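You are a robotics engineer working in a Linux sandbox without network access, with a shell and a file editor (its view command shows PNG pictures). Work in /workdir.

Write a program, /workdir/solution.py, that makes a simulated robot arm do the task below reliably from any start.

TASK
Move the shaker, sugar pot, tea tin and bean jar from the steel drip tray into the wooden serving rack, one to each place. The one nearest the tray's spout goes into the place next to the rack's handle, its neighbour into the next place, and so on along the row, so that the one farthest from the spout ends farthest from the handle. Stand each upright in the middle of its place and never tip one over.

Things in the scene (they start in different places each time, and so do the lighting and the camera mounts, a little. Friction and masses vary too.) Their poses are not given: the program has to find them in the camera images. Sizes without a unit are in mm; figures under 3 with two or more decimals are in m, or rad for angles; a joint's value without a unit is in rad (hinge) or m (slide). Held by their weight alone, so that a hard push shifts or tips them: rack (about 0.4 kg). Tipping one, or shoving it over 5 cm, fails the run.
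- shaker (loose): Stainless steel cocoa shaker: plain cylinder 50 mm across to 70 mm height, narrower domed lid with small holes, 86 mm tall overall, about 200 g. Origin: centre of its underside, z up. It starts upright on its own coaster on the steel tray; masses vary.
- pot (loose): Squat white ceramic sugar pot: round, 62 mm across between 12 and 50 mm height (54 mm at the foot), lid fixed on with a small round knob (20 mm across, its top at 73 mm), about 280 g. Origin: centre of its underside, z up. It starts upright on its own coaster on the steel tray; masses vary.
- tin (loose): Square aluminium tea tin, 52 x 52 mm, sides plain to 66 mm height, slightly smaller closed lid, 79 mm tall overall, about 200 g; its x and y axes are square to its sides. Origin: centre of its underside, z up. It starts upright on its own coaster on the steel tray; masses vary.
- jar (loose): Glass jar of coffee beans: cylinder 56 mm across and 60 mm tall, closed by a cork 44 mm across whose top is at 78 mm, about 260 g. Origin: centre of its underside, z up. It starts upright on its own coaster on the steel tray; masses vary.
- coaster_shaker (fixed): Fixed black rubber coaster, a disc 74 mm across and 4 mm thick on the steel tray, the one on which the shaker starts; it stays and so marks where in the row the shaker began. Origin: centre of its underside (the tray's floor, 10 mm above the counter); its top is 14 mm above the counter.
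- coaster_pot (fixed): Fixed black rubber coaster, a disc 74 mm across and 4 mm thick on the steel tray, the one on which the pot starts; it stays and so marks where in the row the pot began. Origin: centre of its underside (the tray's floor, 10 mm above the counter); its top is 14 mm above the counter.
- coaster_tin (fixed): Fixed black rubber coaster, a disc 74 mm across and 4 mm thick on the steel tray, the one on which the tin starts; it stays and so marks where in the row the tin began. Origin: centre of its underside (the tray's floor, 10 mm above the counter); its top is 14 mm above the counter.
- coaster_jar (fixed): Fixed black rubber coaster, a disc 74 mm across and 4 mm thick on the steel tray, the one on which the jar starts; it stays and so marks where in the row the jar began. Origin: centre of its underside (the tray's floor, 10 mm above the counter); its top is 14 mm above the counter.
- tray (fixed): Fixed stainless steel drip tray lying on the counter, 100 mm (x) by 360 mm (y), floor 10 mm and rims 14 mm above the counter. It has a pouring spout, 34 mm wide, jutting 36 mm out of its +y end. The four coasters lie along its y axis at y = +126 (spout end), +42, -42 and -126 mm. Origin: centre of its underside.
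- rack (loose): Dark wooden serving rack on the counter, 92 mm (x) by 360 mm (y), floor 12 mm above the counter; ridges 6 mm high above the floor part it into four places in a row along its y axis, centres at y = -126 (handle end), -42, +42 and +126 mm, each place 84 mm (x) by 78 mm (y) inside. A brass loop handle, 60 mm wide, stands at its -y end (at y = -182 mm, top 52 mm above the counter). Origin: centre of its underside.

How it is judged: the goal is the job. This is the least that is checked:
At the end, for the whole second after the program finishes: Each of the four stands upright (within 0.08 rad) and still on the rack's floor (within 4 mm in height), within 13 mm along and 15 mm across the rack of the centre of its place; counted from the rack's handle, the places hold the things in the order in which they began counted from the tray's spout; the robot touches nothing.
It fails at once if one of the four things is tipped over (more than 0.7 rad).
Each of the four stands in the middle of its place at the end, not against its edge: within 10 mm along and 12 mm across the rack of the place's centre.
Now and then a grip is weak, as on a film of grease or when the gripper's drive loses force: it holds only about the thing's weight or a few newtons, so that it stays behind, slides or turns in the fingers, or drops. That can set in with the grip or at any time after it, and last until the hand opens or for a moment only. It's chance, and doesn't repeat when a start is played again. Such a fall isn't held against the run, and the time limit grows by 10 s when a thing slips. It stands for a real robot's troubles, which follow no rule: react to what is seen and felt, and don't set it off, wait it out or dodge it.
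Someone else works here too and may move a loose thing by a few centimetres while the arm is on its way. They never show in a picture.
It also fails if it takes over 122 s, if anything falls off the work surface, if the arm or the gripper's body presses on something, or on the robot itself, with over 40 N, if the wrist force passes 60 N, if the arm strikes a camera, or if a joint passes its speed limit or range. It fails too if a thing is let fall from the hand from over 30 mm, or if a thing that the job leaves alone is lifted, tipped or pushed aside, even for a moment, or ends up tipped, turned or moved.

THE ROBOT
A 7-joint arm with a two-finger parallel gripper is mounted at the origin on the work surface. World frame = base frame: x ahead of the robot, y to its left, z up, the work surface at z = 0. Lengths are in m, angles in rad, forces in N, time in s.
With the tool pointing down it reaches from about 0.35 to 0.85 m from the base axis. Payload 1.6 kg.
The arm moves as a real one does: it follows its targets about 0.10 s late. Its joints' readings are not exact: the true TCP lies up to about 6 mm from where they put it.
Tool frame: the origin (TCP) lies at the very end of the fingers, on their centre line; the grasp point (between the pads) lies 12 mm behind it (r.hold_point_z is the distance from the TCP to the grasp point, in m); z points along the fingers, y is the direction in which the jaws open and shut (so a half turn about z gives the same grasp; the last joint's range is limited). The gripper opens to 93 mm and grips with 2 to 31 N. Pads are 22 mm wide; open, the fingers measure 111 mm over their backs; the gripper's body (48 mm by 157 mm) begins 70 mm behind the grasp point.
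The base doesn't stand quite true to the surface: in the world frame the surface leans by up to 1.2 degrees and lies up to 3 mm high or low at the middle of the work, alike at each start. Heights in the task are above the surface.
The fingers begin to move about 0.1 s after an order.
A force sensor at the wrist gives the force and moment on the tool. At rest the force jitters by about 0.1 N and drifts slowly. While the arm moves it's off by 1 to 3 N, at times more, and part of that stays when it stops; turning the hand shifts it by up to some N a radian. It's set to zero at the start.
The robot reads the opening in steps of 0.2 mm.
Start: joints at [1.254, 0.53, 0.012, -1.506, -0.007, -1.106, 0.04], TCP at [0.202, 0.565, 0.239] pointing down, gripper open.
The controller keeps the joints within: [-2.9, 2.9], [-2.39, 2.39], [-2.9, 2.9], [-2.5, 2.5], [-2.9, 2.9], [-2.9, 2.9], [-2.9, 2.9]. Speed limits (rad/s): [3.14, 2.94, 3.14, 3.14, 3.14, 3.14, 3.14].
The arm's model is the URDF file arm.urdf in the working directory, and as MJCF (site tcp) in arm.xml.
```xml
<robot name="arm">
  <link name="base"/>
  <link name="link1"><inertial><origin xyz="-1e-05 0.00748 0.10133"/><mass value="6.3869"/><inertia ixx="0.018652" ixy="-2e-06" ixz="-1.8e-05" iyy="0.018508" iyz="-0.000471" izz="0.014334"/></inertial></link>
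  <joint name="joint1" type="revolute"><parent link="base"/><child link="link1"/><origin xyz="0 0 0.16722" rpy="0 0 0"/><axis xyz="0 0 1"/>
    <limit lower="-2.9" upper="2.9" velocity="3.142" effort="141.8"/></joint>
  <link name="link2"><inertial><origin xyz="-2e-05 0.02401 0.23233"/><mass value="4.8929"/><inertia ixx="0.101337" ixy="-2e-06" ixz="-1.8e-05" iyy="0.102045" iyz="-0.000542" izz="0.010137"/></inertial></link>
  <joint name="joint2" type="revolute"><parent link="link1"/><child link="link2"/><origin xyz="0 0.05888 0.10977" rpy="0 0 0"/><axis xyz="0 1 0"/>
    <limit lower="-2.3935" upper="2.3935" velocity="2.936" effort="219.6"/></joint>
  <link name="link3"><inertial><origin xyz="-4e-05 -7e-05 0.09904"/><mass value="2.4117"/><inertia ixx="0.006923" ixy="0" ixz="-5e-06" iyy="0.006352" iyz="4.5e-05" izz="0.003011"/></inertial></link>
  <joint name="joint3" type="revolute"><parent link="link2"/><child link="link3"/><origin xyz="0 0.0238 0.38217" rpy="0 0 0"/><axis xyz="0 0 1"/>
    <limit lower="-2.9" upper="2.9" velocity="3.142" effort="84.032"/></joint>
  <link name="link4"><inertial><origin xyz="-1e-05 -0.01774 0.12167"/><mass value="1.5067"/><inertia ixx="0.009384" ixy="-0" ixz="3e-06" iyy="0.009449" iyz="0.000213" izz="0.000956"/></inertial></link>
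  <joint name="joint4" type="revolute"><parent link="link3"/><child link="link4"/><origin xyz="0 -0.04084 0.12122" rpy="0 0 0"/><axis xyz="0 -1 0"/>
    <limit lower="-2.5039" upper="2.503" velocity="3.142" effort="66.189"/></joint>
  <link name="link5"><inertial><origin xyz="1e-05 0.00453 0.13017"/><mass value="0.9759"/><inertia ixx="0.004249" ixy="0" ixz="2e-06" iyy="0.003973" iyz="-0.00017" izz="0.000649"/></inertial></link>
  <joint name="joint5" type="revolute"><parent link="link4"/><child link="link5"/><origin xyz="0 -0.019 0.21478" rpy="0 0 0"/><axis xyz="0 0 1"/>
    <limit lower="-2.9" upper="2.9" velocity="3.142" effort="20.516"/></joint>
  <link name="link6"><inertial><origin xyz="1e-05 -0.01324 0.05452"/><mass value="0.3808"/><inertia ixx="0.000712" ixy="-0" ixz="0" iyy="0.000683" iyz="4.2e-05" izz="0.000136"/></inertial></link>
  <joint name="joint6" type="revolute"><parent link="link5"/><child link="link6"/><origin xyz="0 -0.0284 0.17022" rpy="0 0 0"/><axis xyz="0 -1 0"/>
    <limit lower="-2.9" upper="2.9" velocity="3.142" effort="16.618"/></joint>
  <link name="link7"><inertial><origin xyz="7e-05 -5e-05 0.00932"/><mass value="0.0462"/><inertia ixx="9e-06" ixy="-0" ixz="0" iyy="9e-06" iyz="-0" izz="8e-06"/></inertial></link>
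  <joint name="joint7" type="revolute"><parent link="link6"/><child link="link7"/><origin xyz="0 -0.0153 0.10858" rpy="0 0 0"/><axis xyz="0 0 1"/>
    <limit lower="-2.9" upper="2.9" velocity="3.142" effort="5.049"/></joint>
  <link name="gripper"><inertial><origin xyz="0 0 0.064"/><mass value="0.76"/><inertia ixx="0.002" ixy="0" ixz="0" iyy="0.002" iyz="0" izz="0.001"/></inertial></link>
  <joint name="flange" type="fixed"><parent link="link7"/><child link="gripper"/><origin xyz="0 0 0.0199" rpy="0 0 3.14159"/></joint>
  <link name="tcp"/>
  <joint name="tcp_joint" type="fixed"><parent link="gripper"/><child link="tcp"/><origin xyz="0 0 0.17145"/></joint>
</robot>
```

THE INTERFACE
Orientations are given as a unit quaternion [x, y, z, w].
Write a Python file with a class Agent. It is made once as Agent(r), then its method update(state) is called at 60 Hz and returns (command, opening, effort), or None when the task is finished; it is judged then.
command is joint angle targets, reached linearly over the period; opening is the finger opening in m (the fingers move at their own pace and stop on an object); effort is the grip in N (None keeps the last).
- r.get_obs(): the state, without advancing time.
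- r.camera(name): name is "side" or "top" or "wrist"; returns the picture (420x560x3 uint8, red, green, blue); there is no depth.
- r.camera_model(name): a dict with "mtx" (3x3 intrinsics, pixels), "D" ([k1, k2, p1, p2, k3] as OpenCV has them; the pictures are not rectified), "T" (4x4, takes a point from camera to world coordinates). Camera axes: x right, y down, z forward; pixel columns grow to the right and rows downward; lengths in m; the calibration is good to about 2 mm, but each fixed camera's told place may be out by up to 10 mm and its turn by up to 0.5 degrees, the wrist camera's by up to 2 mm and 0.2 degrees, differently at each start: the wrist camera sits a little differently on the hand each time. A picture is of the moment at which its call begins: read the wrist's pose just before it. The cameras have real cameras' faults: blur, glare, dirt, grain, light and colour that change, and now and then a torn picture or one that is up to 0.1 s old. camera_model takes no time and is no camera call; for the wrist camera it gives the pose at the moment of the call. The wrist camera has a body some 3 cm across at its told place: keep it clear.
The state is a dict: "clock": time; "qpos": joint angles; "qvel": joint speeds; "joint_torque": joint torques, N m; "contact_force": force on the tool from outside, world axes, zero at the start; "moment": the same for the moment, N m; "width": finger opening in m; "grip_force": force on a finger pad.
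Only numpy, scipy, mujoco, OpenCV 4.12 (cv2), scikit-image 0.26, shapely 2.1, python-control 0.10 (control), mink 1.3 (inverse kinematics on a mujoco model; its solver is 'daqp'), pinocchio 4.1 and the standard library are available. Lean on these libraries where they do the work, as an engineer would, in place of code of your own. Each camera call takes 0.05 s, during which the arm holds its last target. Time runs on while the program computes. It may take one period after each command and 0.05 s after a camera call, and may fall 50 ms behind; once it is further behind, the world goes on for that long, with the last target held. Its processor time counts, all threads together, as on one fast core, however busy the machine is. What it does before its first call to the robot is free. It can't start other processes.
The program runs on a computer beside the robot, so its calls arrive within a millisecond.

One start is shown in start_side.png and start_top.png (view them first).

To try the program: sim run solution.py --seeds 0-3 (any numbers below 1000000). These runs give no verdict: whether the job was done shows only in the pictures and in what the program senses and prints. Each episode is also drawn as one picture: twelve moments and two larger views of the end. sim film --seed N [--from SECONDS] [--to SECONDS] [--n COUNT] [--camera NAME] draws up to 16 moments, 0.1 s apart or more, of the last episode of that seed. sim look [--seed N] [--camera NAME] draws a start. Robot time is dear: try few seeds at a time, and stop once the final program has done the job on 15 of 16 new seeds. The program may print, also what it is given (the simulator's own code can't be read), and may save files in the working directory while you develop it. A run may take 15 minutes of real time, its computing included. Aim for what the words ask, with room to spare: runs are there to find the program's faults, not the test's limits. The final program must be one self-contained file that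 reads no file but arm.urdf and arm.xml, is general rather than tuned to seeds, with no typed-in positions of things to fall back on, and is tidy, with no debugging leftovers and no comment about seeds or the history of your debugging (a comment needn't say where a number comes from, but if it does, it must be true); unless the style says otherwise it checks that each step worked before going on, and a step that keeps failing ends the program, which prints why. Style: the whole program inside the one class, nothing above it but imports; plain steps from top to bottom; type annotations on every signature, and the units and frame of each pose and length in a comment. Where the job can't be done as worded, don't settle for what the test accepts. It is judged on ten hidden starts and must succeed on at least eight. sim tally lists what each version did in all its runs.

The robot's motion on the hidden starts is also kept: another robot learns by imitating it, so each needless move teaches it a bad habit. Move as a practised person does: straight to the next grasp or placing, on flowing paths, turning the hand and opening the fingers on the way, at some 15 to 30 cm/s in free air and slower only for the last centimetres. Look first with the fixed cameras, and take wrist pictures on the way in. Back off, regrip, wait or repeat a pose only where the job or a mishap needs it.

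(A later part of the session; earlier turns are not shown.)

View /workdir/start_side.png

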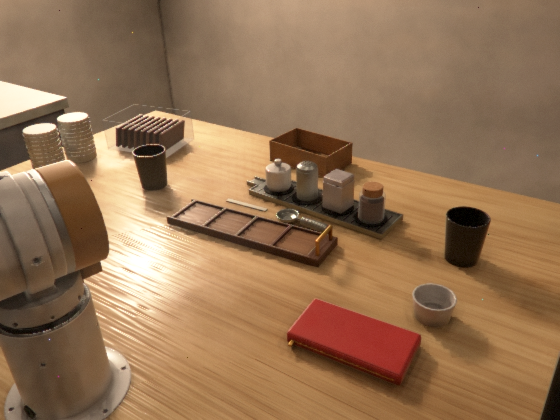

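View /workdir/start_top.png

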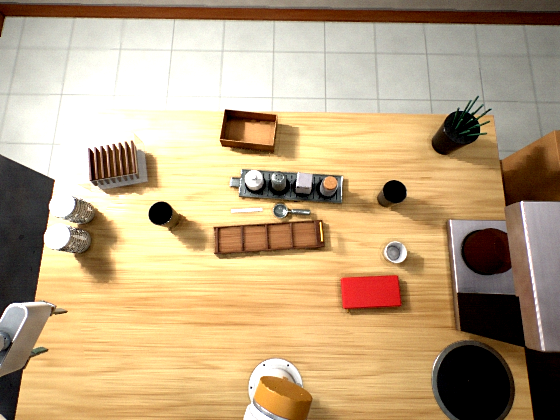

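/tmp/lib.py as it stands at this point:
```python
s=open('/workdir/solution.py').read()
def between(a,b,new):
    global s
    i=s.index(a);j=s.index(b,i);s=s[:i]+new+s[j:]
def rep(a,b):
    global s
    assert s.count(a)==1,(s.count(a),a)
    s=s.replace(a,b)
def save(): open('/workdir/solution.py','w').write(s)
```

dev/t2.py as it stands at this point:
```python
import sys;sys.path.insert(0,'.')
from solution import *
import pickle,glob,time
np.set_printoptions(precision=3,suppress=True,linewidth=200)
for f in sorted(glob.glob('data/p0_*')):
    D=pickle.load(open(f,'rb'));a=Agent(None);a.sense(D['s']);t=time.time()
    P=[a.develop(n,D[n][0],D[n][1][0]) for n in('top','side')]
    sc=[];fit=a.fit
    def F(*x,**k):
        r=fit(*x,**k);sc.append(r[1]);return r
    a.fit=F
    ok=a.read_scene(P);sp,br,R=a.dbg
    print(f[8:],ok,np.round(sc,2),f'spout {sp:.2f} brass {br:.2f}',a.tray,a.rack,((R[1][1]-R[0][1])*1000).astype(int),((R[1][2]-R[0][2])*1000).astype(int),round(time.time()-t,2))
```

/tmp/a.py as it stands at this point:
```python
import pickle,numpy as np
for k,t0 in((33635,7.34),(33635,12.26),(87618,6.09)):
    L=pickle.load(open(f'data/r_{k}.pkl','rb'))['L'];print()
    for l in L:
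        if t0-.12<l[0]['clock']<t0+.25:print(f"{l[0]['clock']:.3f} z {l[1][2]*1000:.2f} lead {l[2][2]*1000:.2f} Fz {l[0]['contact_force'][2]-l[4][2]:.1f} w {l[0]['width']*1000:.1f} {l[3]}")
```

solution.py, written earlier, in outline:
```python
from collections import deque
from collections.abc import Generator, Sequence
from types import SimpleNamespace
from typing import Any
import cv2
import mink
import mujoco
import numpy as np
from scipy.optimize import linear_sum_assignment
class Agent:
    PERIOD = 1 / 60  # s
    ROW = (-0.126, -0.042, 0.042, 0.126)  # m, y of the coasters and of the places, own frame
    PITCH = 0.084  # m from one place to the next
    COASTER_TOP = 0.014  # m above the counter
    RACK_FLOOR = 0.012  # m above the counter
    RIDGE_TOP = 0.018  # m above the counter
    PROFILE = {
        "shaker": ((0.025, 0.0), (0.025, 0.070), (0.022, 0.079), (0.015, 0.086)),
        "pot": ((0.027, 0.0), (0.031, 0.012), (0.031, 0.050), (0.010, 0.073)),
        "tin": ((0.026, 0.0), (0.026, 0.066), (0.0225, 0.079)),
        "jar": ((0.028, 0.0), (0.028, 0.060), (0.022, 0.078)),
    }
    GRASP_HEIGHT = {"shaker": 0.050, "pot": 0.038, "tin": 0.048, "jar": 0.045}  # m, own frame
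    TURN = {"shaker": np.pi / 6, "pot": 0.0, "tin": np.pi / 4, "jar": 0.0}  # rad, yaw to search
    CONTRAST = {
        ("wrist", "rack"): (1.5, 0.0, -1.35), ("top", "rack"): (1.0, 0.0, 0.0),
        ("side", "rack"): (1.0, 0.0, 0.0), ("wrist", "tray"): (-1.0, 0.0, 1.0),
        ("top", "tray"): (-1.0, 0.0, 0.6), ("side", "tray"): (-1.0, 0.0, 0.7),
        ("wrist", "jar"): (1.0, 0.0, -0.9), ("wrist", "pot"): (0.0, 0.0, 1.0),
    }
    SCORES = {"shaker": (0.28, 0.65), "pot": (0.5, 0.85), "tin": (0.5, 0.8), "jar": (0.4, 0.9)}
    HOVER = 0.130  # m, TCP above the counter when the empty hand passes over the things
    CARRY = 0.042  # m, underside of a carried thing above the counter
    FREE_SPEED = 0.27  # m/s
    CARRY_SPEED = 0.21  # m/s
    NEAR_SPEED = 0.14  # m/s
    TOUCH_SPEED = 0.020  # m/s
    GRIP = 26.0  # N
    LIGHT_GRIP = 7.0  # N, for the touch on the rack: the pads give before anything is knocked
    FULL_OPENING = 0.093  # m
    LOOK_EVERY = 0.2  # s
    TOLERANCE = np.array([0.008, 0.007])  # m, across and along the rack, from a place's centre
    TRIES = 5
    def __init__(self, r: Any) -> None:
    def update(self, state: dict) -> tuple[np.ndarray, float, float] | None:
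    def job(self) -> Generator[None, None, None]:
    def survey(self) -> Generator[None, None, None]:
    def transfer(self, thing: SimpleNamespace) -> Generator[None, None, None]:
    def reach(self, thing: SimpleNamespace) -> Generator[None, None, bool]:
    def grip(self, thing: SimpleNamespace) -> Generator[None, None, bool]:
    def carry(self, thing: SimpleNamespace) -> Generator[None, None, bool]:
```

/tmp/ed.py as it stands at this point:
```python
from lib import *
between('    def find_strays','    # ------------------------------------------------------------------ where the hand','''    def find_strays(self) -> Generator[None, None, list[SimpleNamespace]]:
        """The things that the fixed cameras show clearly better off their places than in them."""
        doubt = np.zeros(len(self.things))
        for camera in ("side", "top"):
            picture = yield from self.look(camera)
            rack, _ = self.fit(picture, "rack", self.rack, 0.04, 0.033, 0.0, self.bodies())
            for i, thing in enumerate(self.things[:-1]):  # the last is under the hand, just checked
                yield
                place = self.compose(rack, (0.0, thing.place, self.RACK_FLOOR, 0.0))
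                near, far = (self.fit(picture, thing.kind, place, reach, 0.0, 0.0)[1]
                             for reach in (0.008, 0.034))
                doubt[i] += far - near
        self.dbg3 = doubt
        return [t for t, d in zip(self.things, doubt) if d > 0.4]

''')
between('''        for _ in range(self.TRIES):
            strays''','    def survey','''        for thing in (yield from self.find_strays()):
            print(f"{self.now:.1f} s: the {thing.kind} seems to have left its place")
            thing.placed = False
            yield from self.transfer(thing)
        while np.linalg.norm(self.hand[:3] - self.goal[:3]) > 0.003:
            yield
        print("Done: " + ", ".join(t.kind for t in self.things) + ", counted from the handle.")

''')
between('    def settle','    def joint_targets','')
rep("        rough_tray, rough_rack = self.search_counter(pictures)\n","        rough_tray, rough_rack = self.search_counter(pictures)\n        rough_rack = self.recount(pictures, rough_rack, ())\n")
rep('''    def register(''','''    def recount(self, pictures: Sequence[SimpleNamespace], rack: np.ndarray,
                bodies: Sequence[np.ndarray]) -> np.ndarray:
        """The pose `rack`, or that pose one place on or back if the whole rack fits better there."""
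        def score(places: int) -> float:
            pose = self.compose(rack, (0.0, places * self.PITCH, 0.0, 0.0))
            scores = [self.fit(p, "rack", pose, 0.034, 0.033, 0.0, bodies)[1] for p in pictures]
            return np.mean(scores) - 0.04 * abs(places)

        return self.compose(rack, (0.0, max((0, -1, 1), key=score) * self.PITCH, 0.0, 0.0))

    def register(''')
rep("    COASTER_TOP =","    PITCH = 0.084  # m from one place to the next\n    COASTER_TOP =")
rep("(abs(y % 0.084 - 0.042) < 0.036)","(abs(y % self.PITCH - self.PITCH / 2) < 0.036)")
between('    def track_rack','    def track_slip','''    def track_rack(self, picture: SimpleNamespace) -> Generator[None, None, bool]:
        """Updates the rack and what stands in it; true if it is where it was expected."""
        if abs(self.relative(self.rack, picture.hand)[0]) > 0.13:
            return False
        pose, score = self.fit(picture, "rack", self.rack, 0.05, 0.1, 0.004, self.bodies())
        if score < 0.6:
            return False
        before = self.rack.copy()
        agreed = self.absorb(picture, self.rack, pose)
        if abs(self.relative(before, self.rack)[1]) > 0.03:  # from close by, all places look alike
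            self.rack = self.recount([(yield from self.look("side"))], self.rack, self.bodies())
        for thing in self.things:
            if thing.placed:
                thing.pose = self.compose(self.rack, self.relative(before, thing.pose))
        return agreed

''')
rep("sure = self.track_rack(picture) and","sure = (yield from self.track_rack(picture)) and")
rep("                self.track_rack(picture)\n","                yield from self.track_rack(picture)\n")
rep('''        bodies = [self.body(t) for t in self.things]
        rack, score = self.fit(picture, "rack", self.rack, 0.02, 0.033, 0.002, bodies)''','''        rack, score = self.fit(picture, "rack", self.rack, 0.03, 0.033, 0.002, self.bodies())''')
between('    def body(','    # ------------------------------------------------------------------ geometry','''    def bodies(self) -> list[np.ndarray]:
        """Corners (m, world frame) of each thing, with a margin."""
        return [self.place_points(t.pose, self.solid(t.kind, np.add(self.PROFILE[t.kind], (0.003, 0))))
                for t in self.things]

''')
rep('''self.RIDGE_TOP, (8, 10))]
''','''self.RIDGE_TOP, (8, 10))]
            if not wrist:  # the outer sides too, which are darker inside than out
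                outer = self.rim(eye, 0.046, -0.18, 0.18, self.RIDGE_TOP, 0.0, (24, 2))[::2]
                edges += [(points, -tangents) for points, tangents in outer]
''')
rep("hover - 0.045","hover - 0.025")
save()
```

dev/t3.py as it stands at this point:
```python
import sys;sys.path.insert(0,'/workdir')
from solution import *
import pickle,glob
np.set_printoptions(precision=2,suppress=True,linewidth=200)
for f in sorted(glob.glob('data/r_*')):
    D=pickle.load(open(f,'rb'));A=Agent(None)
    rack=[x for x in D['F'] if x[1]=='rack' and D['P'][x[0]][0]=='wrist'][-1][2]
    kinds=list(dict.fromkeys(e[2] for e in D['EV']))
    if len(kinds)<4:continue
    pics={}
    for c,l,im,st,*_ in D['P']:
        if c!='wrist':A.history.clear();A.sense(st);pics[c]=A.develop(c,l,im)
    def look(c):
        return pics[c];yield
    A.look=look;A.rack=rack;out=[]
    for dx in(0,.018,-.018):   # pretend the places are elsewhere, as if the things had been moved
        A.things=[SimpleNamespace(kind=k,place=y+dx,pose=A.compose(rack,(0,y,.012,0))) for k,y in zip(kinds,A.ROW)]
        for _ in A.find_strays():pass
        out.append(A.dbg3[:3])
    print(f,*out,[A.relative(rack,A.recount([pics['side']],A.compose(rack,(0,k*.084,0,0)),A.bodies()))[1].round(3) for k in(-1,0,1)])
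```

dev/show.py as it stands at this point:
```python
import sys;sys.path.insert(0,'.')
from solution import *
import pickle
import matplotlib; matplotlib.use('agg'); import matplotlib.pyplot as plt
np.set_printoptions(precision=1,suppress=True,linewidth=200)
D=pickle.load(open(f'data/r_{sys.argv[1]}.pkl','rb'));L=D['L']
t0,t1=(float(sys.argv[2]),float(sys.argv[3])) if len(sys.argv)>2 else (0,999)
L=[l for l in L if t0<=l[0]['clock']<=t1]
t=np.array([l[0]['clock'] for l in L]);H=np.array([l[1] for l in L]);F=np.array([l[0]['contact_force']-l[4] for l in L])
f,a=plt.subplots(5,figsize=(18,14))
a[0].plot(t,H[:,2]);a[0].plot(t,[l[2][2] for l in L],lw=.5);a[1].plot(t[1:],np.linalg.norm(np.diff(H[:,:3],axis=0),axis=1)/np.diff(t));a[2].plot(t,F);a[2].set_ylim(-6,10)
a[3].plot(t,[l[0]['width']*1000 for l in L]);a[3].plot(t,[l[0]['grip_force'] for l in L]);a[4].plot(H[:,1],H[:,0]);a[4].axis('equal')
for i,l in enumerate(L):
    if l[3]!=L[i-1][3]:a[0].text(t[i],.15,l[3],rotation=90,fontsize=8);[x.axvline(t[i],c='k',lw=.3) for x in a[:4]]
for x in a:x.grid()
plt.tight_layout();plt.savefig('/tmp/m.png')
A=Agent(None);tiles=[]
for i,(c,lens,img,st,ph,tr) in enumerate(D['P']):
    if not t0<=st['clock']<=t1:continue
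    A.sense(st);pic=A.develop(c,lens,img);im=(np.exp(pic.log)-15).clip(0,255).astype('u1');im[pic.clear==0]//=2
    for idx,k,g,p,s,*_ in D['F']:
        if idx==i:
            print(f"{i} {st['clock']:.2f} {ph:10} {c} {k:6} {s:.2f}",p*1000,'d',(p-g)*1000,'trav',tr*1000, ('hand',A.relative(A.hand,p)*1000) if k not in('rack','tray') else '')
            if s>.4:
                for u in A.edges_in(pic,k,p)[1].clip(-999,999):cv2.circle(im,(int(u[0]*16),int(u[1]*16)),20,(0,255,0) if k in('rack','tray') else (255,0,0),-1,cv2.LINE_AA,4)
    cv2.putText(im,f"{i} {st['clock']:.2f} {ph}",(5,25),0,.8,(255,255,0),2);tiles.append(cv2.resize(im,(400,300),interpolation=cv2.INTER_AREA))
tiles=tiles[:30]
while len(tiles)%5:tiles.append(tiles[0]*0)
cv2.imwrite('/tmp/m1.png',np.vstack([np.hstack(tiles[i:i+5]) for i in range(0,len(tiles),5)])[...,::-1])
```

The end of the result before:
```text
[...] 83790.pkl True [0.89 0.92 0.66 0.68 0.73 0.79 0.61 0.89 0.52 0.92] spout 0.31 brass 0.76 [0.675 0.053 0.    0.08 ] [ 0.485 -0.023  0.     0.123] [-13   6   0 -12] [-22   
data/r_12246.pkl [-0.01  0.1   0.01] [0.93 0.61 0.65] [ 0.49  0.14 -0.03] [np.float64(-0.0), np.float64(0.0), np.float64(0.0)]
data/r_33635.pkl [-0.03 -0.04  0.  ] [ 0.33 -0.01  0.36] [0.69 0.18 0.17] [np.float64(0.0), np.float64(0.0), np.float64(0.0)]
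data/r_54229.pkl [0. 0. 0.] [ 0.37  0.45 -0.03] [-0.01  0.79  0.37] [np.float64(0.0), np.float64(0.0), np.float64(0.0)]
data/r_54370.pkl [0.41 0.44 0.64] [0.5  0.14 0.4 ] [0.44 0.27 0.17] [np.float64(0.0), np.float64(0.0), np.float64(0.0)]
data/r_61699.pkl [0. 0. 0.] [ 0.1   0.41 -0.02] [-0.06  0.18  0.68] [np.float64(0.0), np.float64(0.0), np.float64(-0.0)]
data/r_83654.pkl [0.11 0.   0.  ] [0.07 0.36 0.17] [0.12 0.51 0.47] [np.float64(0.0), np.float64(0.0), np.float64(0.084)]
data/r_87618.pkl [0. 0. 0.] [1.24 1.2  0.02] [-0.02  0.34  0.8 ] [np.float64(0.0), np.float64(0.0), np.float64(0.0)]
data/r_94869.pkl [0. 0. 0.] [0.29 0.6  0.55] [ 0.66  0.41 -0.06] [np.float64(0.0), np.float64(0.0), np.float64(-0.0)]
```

```bash
cd /workdir; cat > /tmp/ed.py <<'E'
from lib import *
between('''        doubt = np.zeros(len(self.things))''','    # ------------------------------------------------------------------ where the hand','''        things = self.things[:-1]  # the last one is under the hand and has just been checked
        doubt = np.zeros(len(things))
        for camera in ("side", "top"):
            picture = yield from self.look(camera)
            rack, _ = self.fit(picture, "rack", self.rack, 0.04, 0.0, 0.0, self.bodies())
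            places = [self.compose(rack, (0.0, t.place, self.RACK_FLOOR, 0.0)) for t in things]
            best = [self.fit(picture, t.kind, p, 0.036, 0.0, 0.0) for t, p in zip(things, places)]
            error = np.median([pose - p for (pose, _), p in zip(best, places)], axis=0)  # the camera's
            yield
            for i, (thing, place, (pose, score)) in enumerate(zip(things, places, best)):
                if np.linalg.norm((pose - place - error)[:2]) > 0.010:
                    doubt[i] += score - self.fit(picture, thing.kind, place + error, 0.002, 0.0, 0.0)[1]
        self.dbg3 = doubt
        return [t for t, d in zip(things, doubt) if d > 0.35]

''')
rep("0.0, (24, 2))[::2]","0.0, (24, 8))[:3]");rep("- 0.04 * abs(places)","- 0.02 * abs(places)")
save()
E
python /tmp/ed.py; python dev/t2.py | cut -c1-110
python - <<'E'
s=open('dev/t3.py').read()
s=s.replace("for dx in(0,.018,-.018):","for j,dx in((0,0),(0,.02),(1,-.02),(2,.02)):").replace("place=y+dx","place=y+dx*(y==A.ROW[j])").replace("[1].round(3) for","[1].round(3).item() for")
open('dev/t3.py','w').write(s)
E
python dev/t3.py
cat > /tmp/a.py <<'E'
import sys;sys.path.insert(0,'/workdir')
from solution import *
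import pickle
from scipy.optimize import least_squares
# scoop height: depth at which two wrist views of it agree best
D=pickle.load(open('data/r_54370.pkl','rb'));A=Agent(None);P=[]
for c,l,im,st,ph,tr in D['P']:
    if c=='wrist' and 4<st['clock']<12 and np.linalg.norm(tr)<.018:A.sense(st);P.append(A.develop(c,l,im))
X,Y=np.meshgrid(np.arange(.61,.53,-.0005),np.arange(.04,-.14,-.0005),indexing='ij');rows=[]
a=min(P,key=lambda p:p.eye[0]+abs(p.eye[1]-.08));b=max(P,key=lambda p:p.eye[0]-abs(p.eye[1]-.06));print(a.eye,b.eye)
for z in(0,.008,.014,.02,.026,.032):
    I=[cv2.remap(p.log[...,2]-p.log[...,0],A.project(p,np.stack([X,Y,X*0+z],-1)),None,cv2.INTER_LINEAR) for p in(a,b)]
    I=[((i-i.min())/np.ptp(i)*255).astype('u1') for i in I];im=np.dstack([I[0],I[1],I[1]]);cv2.putText(im,str(z),(5,20),0,.6,(0,255,255),2);rows.append(im)
cv2.imwrite('/tmp/m.png',cv2.resize(np.vstack([np.hstack(rows[:3]),np.hstack(rows[3:])]),None,fx=1.5,fy=1.5))
E
python /tmp/a.py
```

View /tmp/m.png

```text
0.pkl True [0.93 0.87 0.66 0.68 0.74 0.68 0.9  0.93 0.59 0.87] spout 0.97 brass 0.79 [ 0.674 -0.054  0.     0.
1.pkl True [0.88 0.85 0.63 0.63 0.63 0.73 0.83 0.88 0.45 0.85] spout 0.36 brass 0.62 [ 0.65   0.006 -0.     0.
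2.pkl True [0.87 0.79 0.63 0.66 0.64 0.63 0.9  0.87 0.49 0.79] spout 0.72 brass 0.86 [ 0.479 -0.027  0.    -0.
20951.pkl True [0.79 0.87 0.63 0.63 0.63 0.73 0.49 0.79 0.43 0.87] spout 0.27 brass 0.94 [ 0.67   0.012  0.   
3.pkl True [0.76 0.87 0.56 0.67 0.63 0.71 0.93 0.76 0.53 0.87] spout 0.69 brass 0.90 [ 0.658 -0.015 -0.     0.
44688.pkl True [0.9  0.89 0.67 0.68 0.71 0.73 0.81 0.9  0.46 0.89] spout 0.36 brass 1.00 [ 0.654 -0.013 -0.   
44902.pkl True [0.79 0.9  0.59 0.66 0.62 0.76 0.85 0.79 0.5  0.9 ] spout 0.62 brass 0.91 [ 0.658 -0.065  0.   
45428.pkl True [0.89 0.82 0.65 0.63 0.68 0.74 0.87 0.89 0.42 0.82] spout 0.56 brass 0.93 [ 0.659 -0.027  0.   
45590.pkl True [0.94 0.86 0.67 0.64 0.74 0.72 0.91 0.94 0.54 0.86] spout 0.67 brass 0.81 [ 0.658  0.044 -0.   
5226.pkl True [0.86 0.89 0.62 0.65 0.65 0.73 0.85 0.86 0.54 0.89] spout 0.45 brass 1.05 [0.661 0.015 0.    0.1
5381.pkl True [0.92 0.89 0.66 0.69 0.74 0.75 0.88 0.92 0.55 0.89] spout 0.55 brass 1.07 [ 0.66  -0.06   0.    
55843.pkl True [0.97 0.83 0.72 0.62 0.76 0.69 0.87 0.97 0.45 0.83] spout 0.49 brass 0.88 [ 0.474  0.042  0.   
56639.pkl True [0.92 0.86 0.73 0.67 0.73 0.7  0.9  0.92 0.5  0.86] spout 0.82 brass 0.85 [ 0.471  0.002 -0.   
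57715.pkl True [0.66 0.86 0.62 0.66 0.48 0.68 0.3  0.66 0.5  0.86] spout 0.15 brass 0.74 [ 0.481  0.013 -0.   
57806.pkl True [0.92 0.88 0.65 0.67 0.73 0.7  0.87 0.92 0.48 0.88] spout 0.64 brass 1.04 [ 0.469 -0.04   0.   
58061.pkl True [0.88 0.85 0.63 0.65 0.67 0.7  0.89 0.88 0.55 0.85] spout 1.08 brass 0.68 [ 0.67   0.022  0.   
605.pkl True [0.75 0.91 0.6  0.67 0.55 0.73 0.92 0.75 0.56 0.91] spout 0.75 brass 0.89 [0.66  0.054 0.    0.04
61977.pkl True [0.94 0.88 0.73 0.66 0.77 0.73 0.9  0.94 0.51 0.88] spout 1.00 brass 1.01 [ 0.473 -0.004 -0.   
61997.pkl True [0.94 0.9  0.66 0.68 0.73 0.74 0.9  0.94 0.53 0.9 ] spout 0.83 brass 0.74 [ 0.477 -0.034 -0.   
67206.pkl True [0.95 0.87 0.7  0.64 0.76 0.74 0.88 0.95 0.53 0.87] spout 0.57 brass 0.44 [ 0.666  0.032  0.   
70047.pkl True [0.94 0.84 0.67 0.62 0.75 0.66 0.91 0.94 0.52 0.84] spout 0.78 brass 0.90 [ 0.473  0.01   0.   
73882.pkl True [0.87 0.83 0.59 0.59 0.67 0.68 0.92 0.87 0.51 0.83] spout 0.65 brass 0.72 [ 0.465 -0.032 -0.   
76311.pkl True [0.93 0.79 0.66 0.58 0.74 0.63 0.91 0.93 0.48 0.79] spout 0.63 brass 1.24 [ 0.471 -0.011  0.   
83790.pkl True [0.86 0.9  0.64 0.66 0.7  0.75 0.61 0.86 0.52 0.9 ] spout 0.31 brass 0.75 [0.675 0.053 0.    0.
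data/r_12246.pkl [0.   0.08 0.  ] [0.97 0.17 0.  ] [0.   0.33 0.  ] [0.   0.08 0.39] [-0.0, 0.0, 0.0]
data/r_33635.pkl [-0.  0.  0.] [0.54 0.   0.  ] [-0.01  0.56  0.  ] [-0.    0.    0.15] [0.0, 0.0, 0.0]
data/r_54229.pkl [0. 0. 0.] [1.06 0.   0.  ] [0.   0.81 0.  ] [ 0.    0.   -0.03] [0.0, 0.0, 0.0]
data/r_54370.pkl [0. 0. 0.] [1.05 0.   0.  ] [0.   0.73 0.  ] [0.   0.   0.96] [0.0, 0.0, 0.0]
data/r_61699.pkl [0. 0. 0.] [0.98 0.   0.  ] [0.   0.69 0.  ] [0.   0.   0.29] [0.0, 0.0, -0.0]
data/r_83654.pkl [0.17 0.   0.  ] [0.85 0.   0.  ] [0.   0.63 0.02] [0.17 0.   0.55] [0.0, 0.0, 0.0]
data/r_87618.pkl [0. 0. 0.] [1.29 0.   0.  ] [0.   0.29 0.  ] [0.   0.   0.29] [0.0, 0.0, 0.0]
data/r_94869.pkl [0. 0. 0.] [0.29 0.   0.  ] [0.   0.97 0.  ] [0.   0.   0.78] [0.0, 0.0, -0.0]
[0.46520756 0.08708193 0.21497642] [ 0.6577833  -0.00222705  0.22569375]
```

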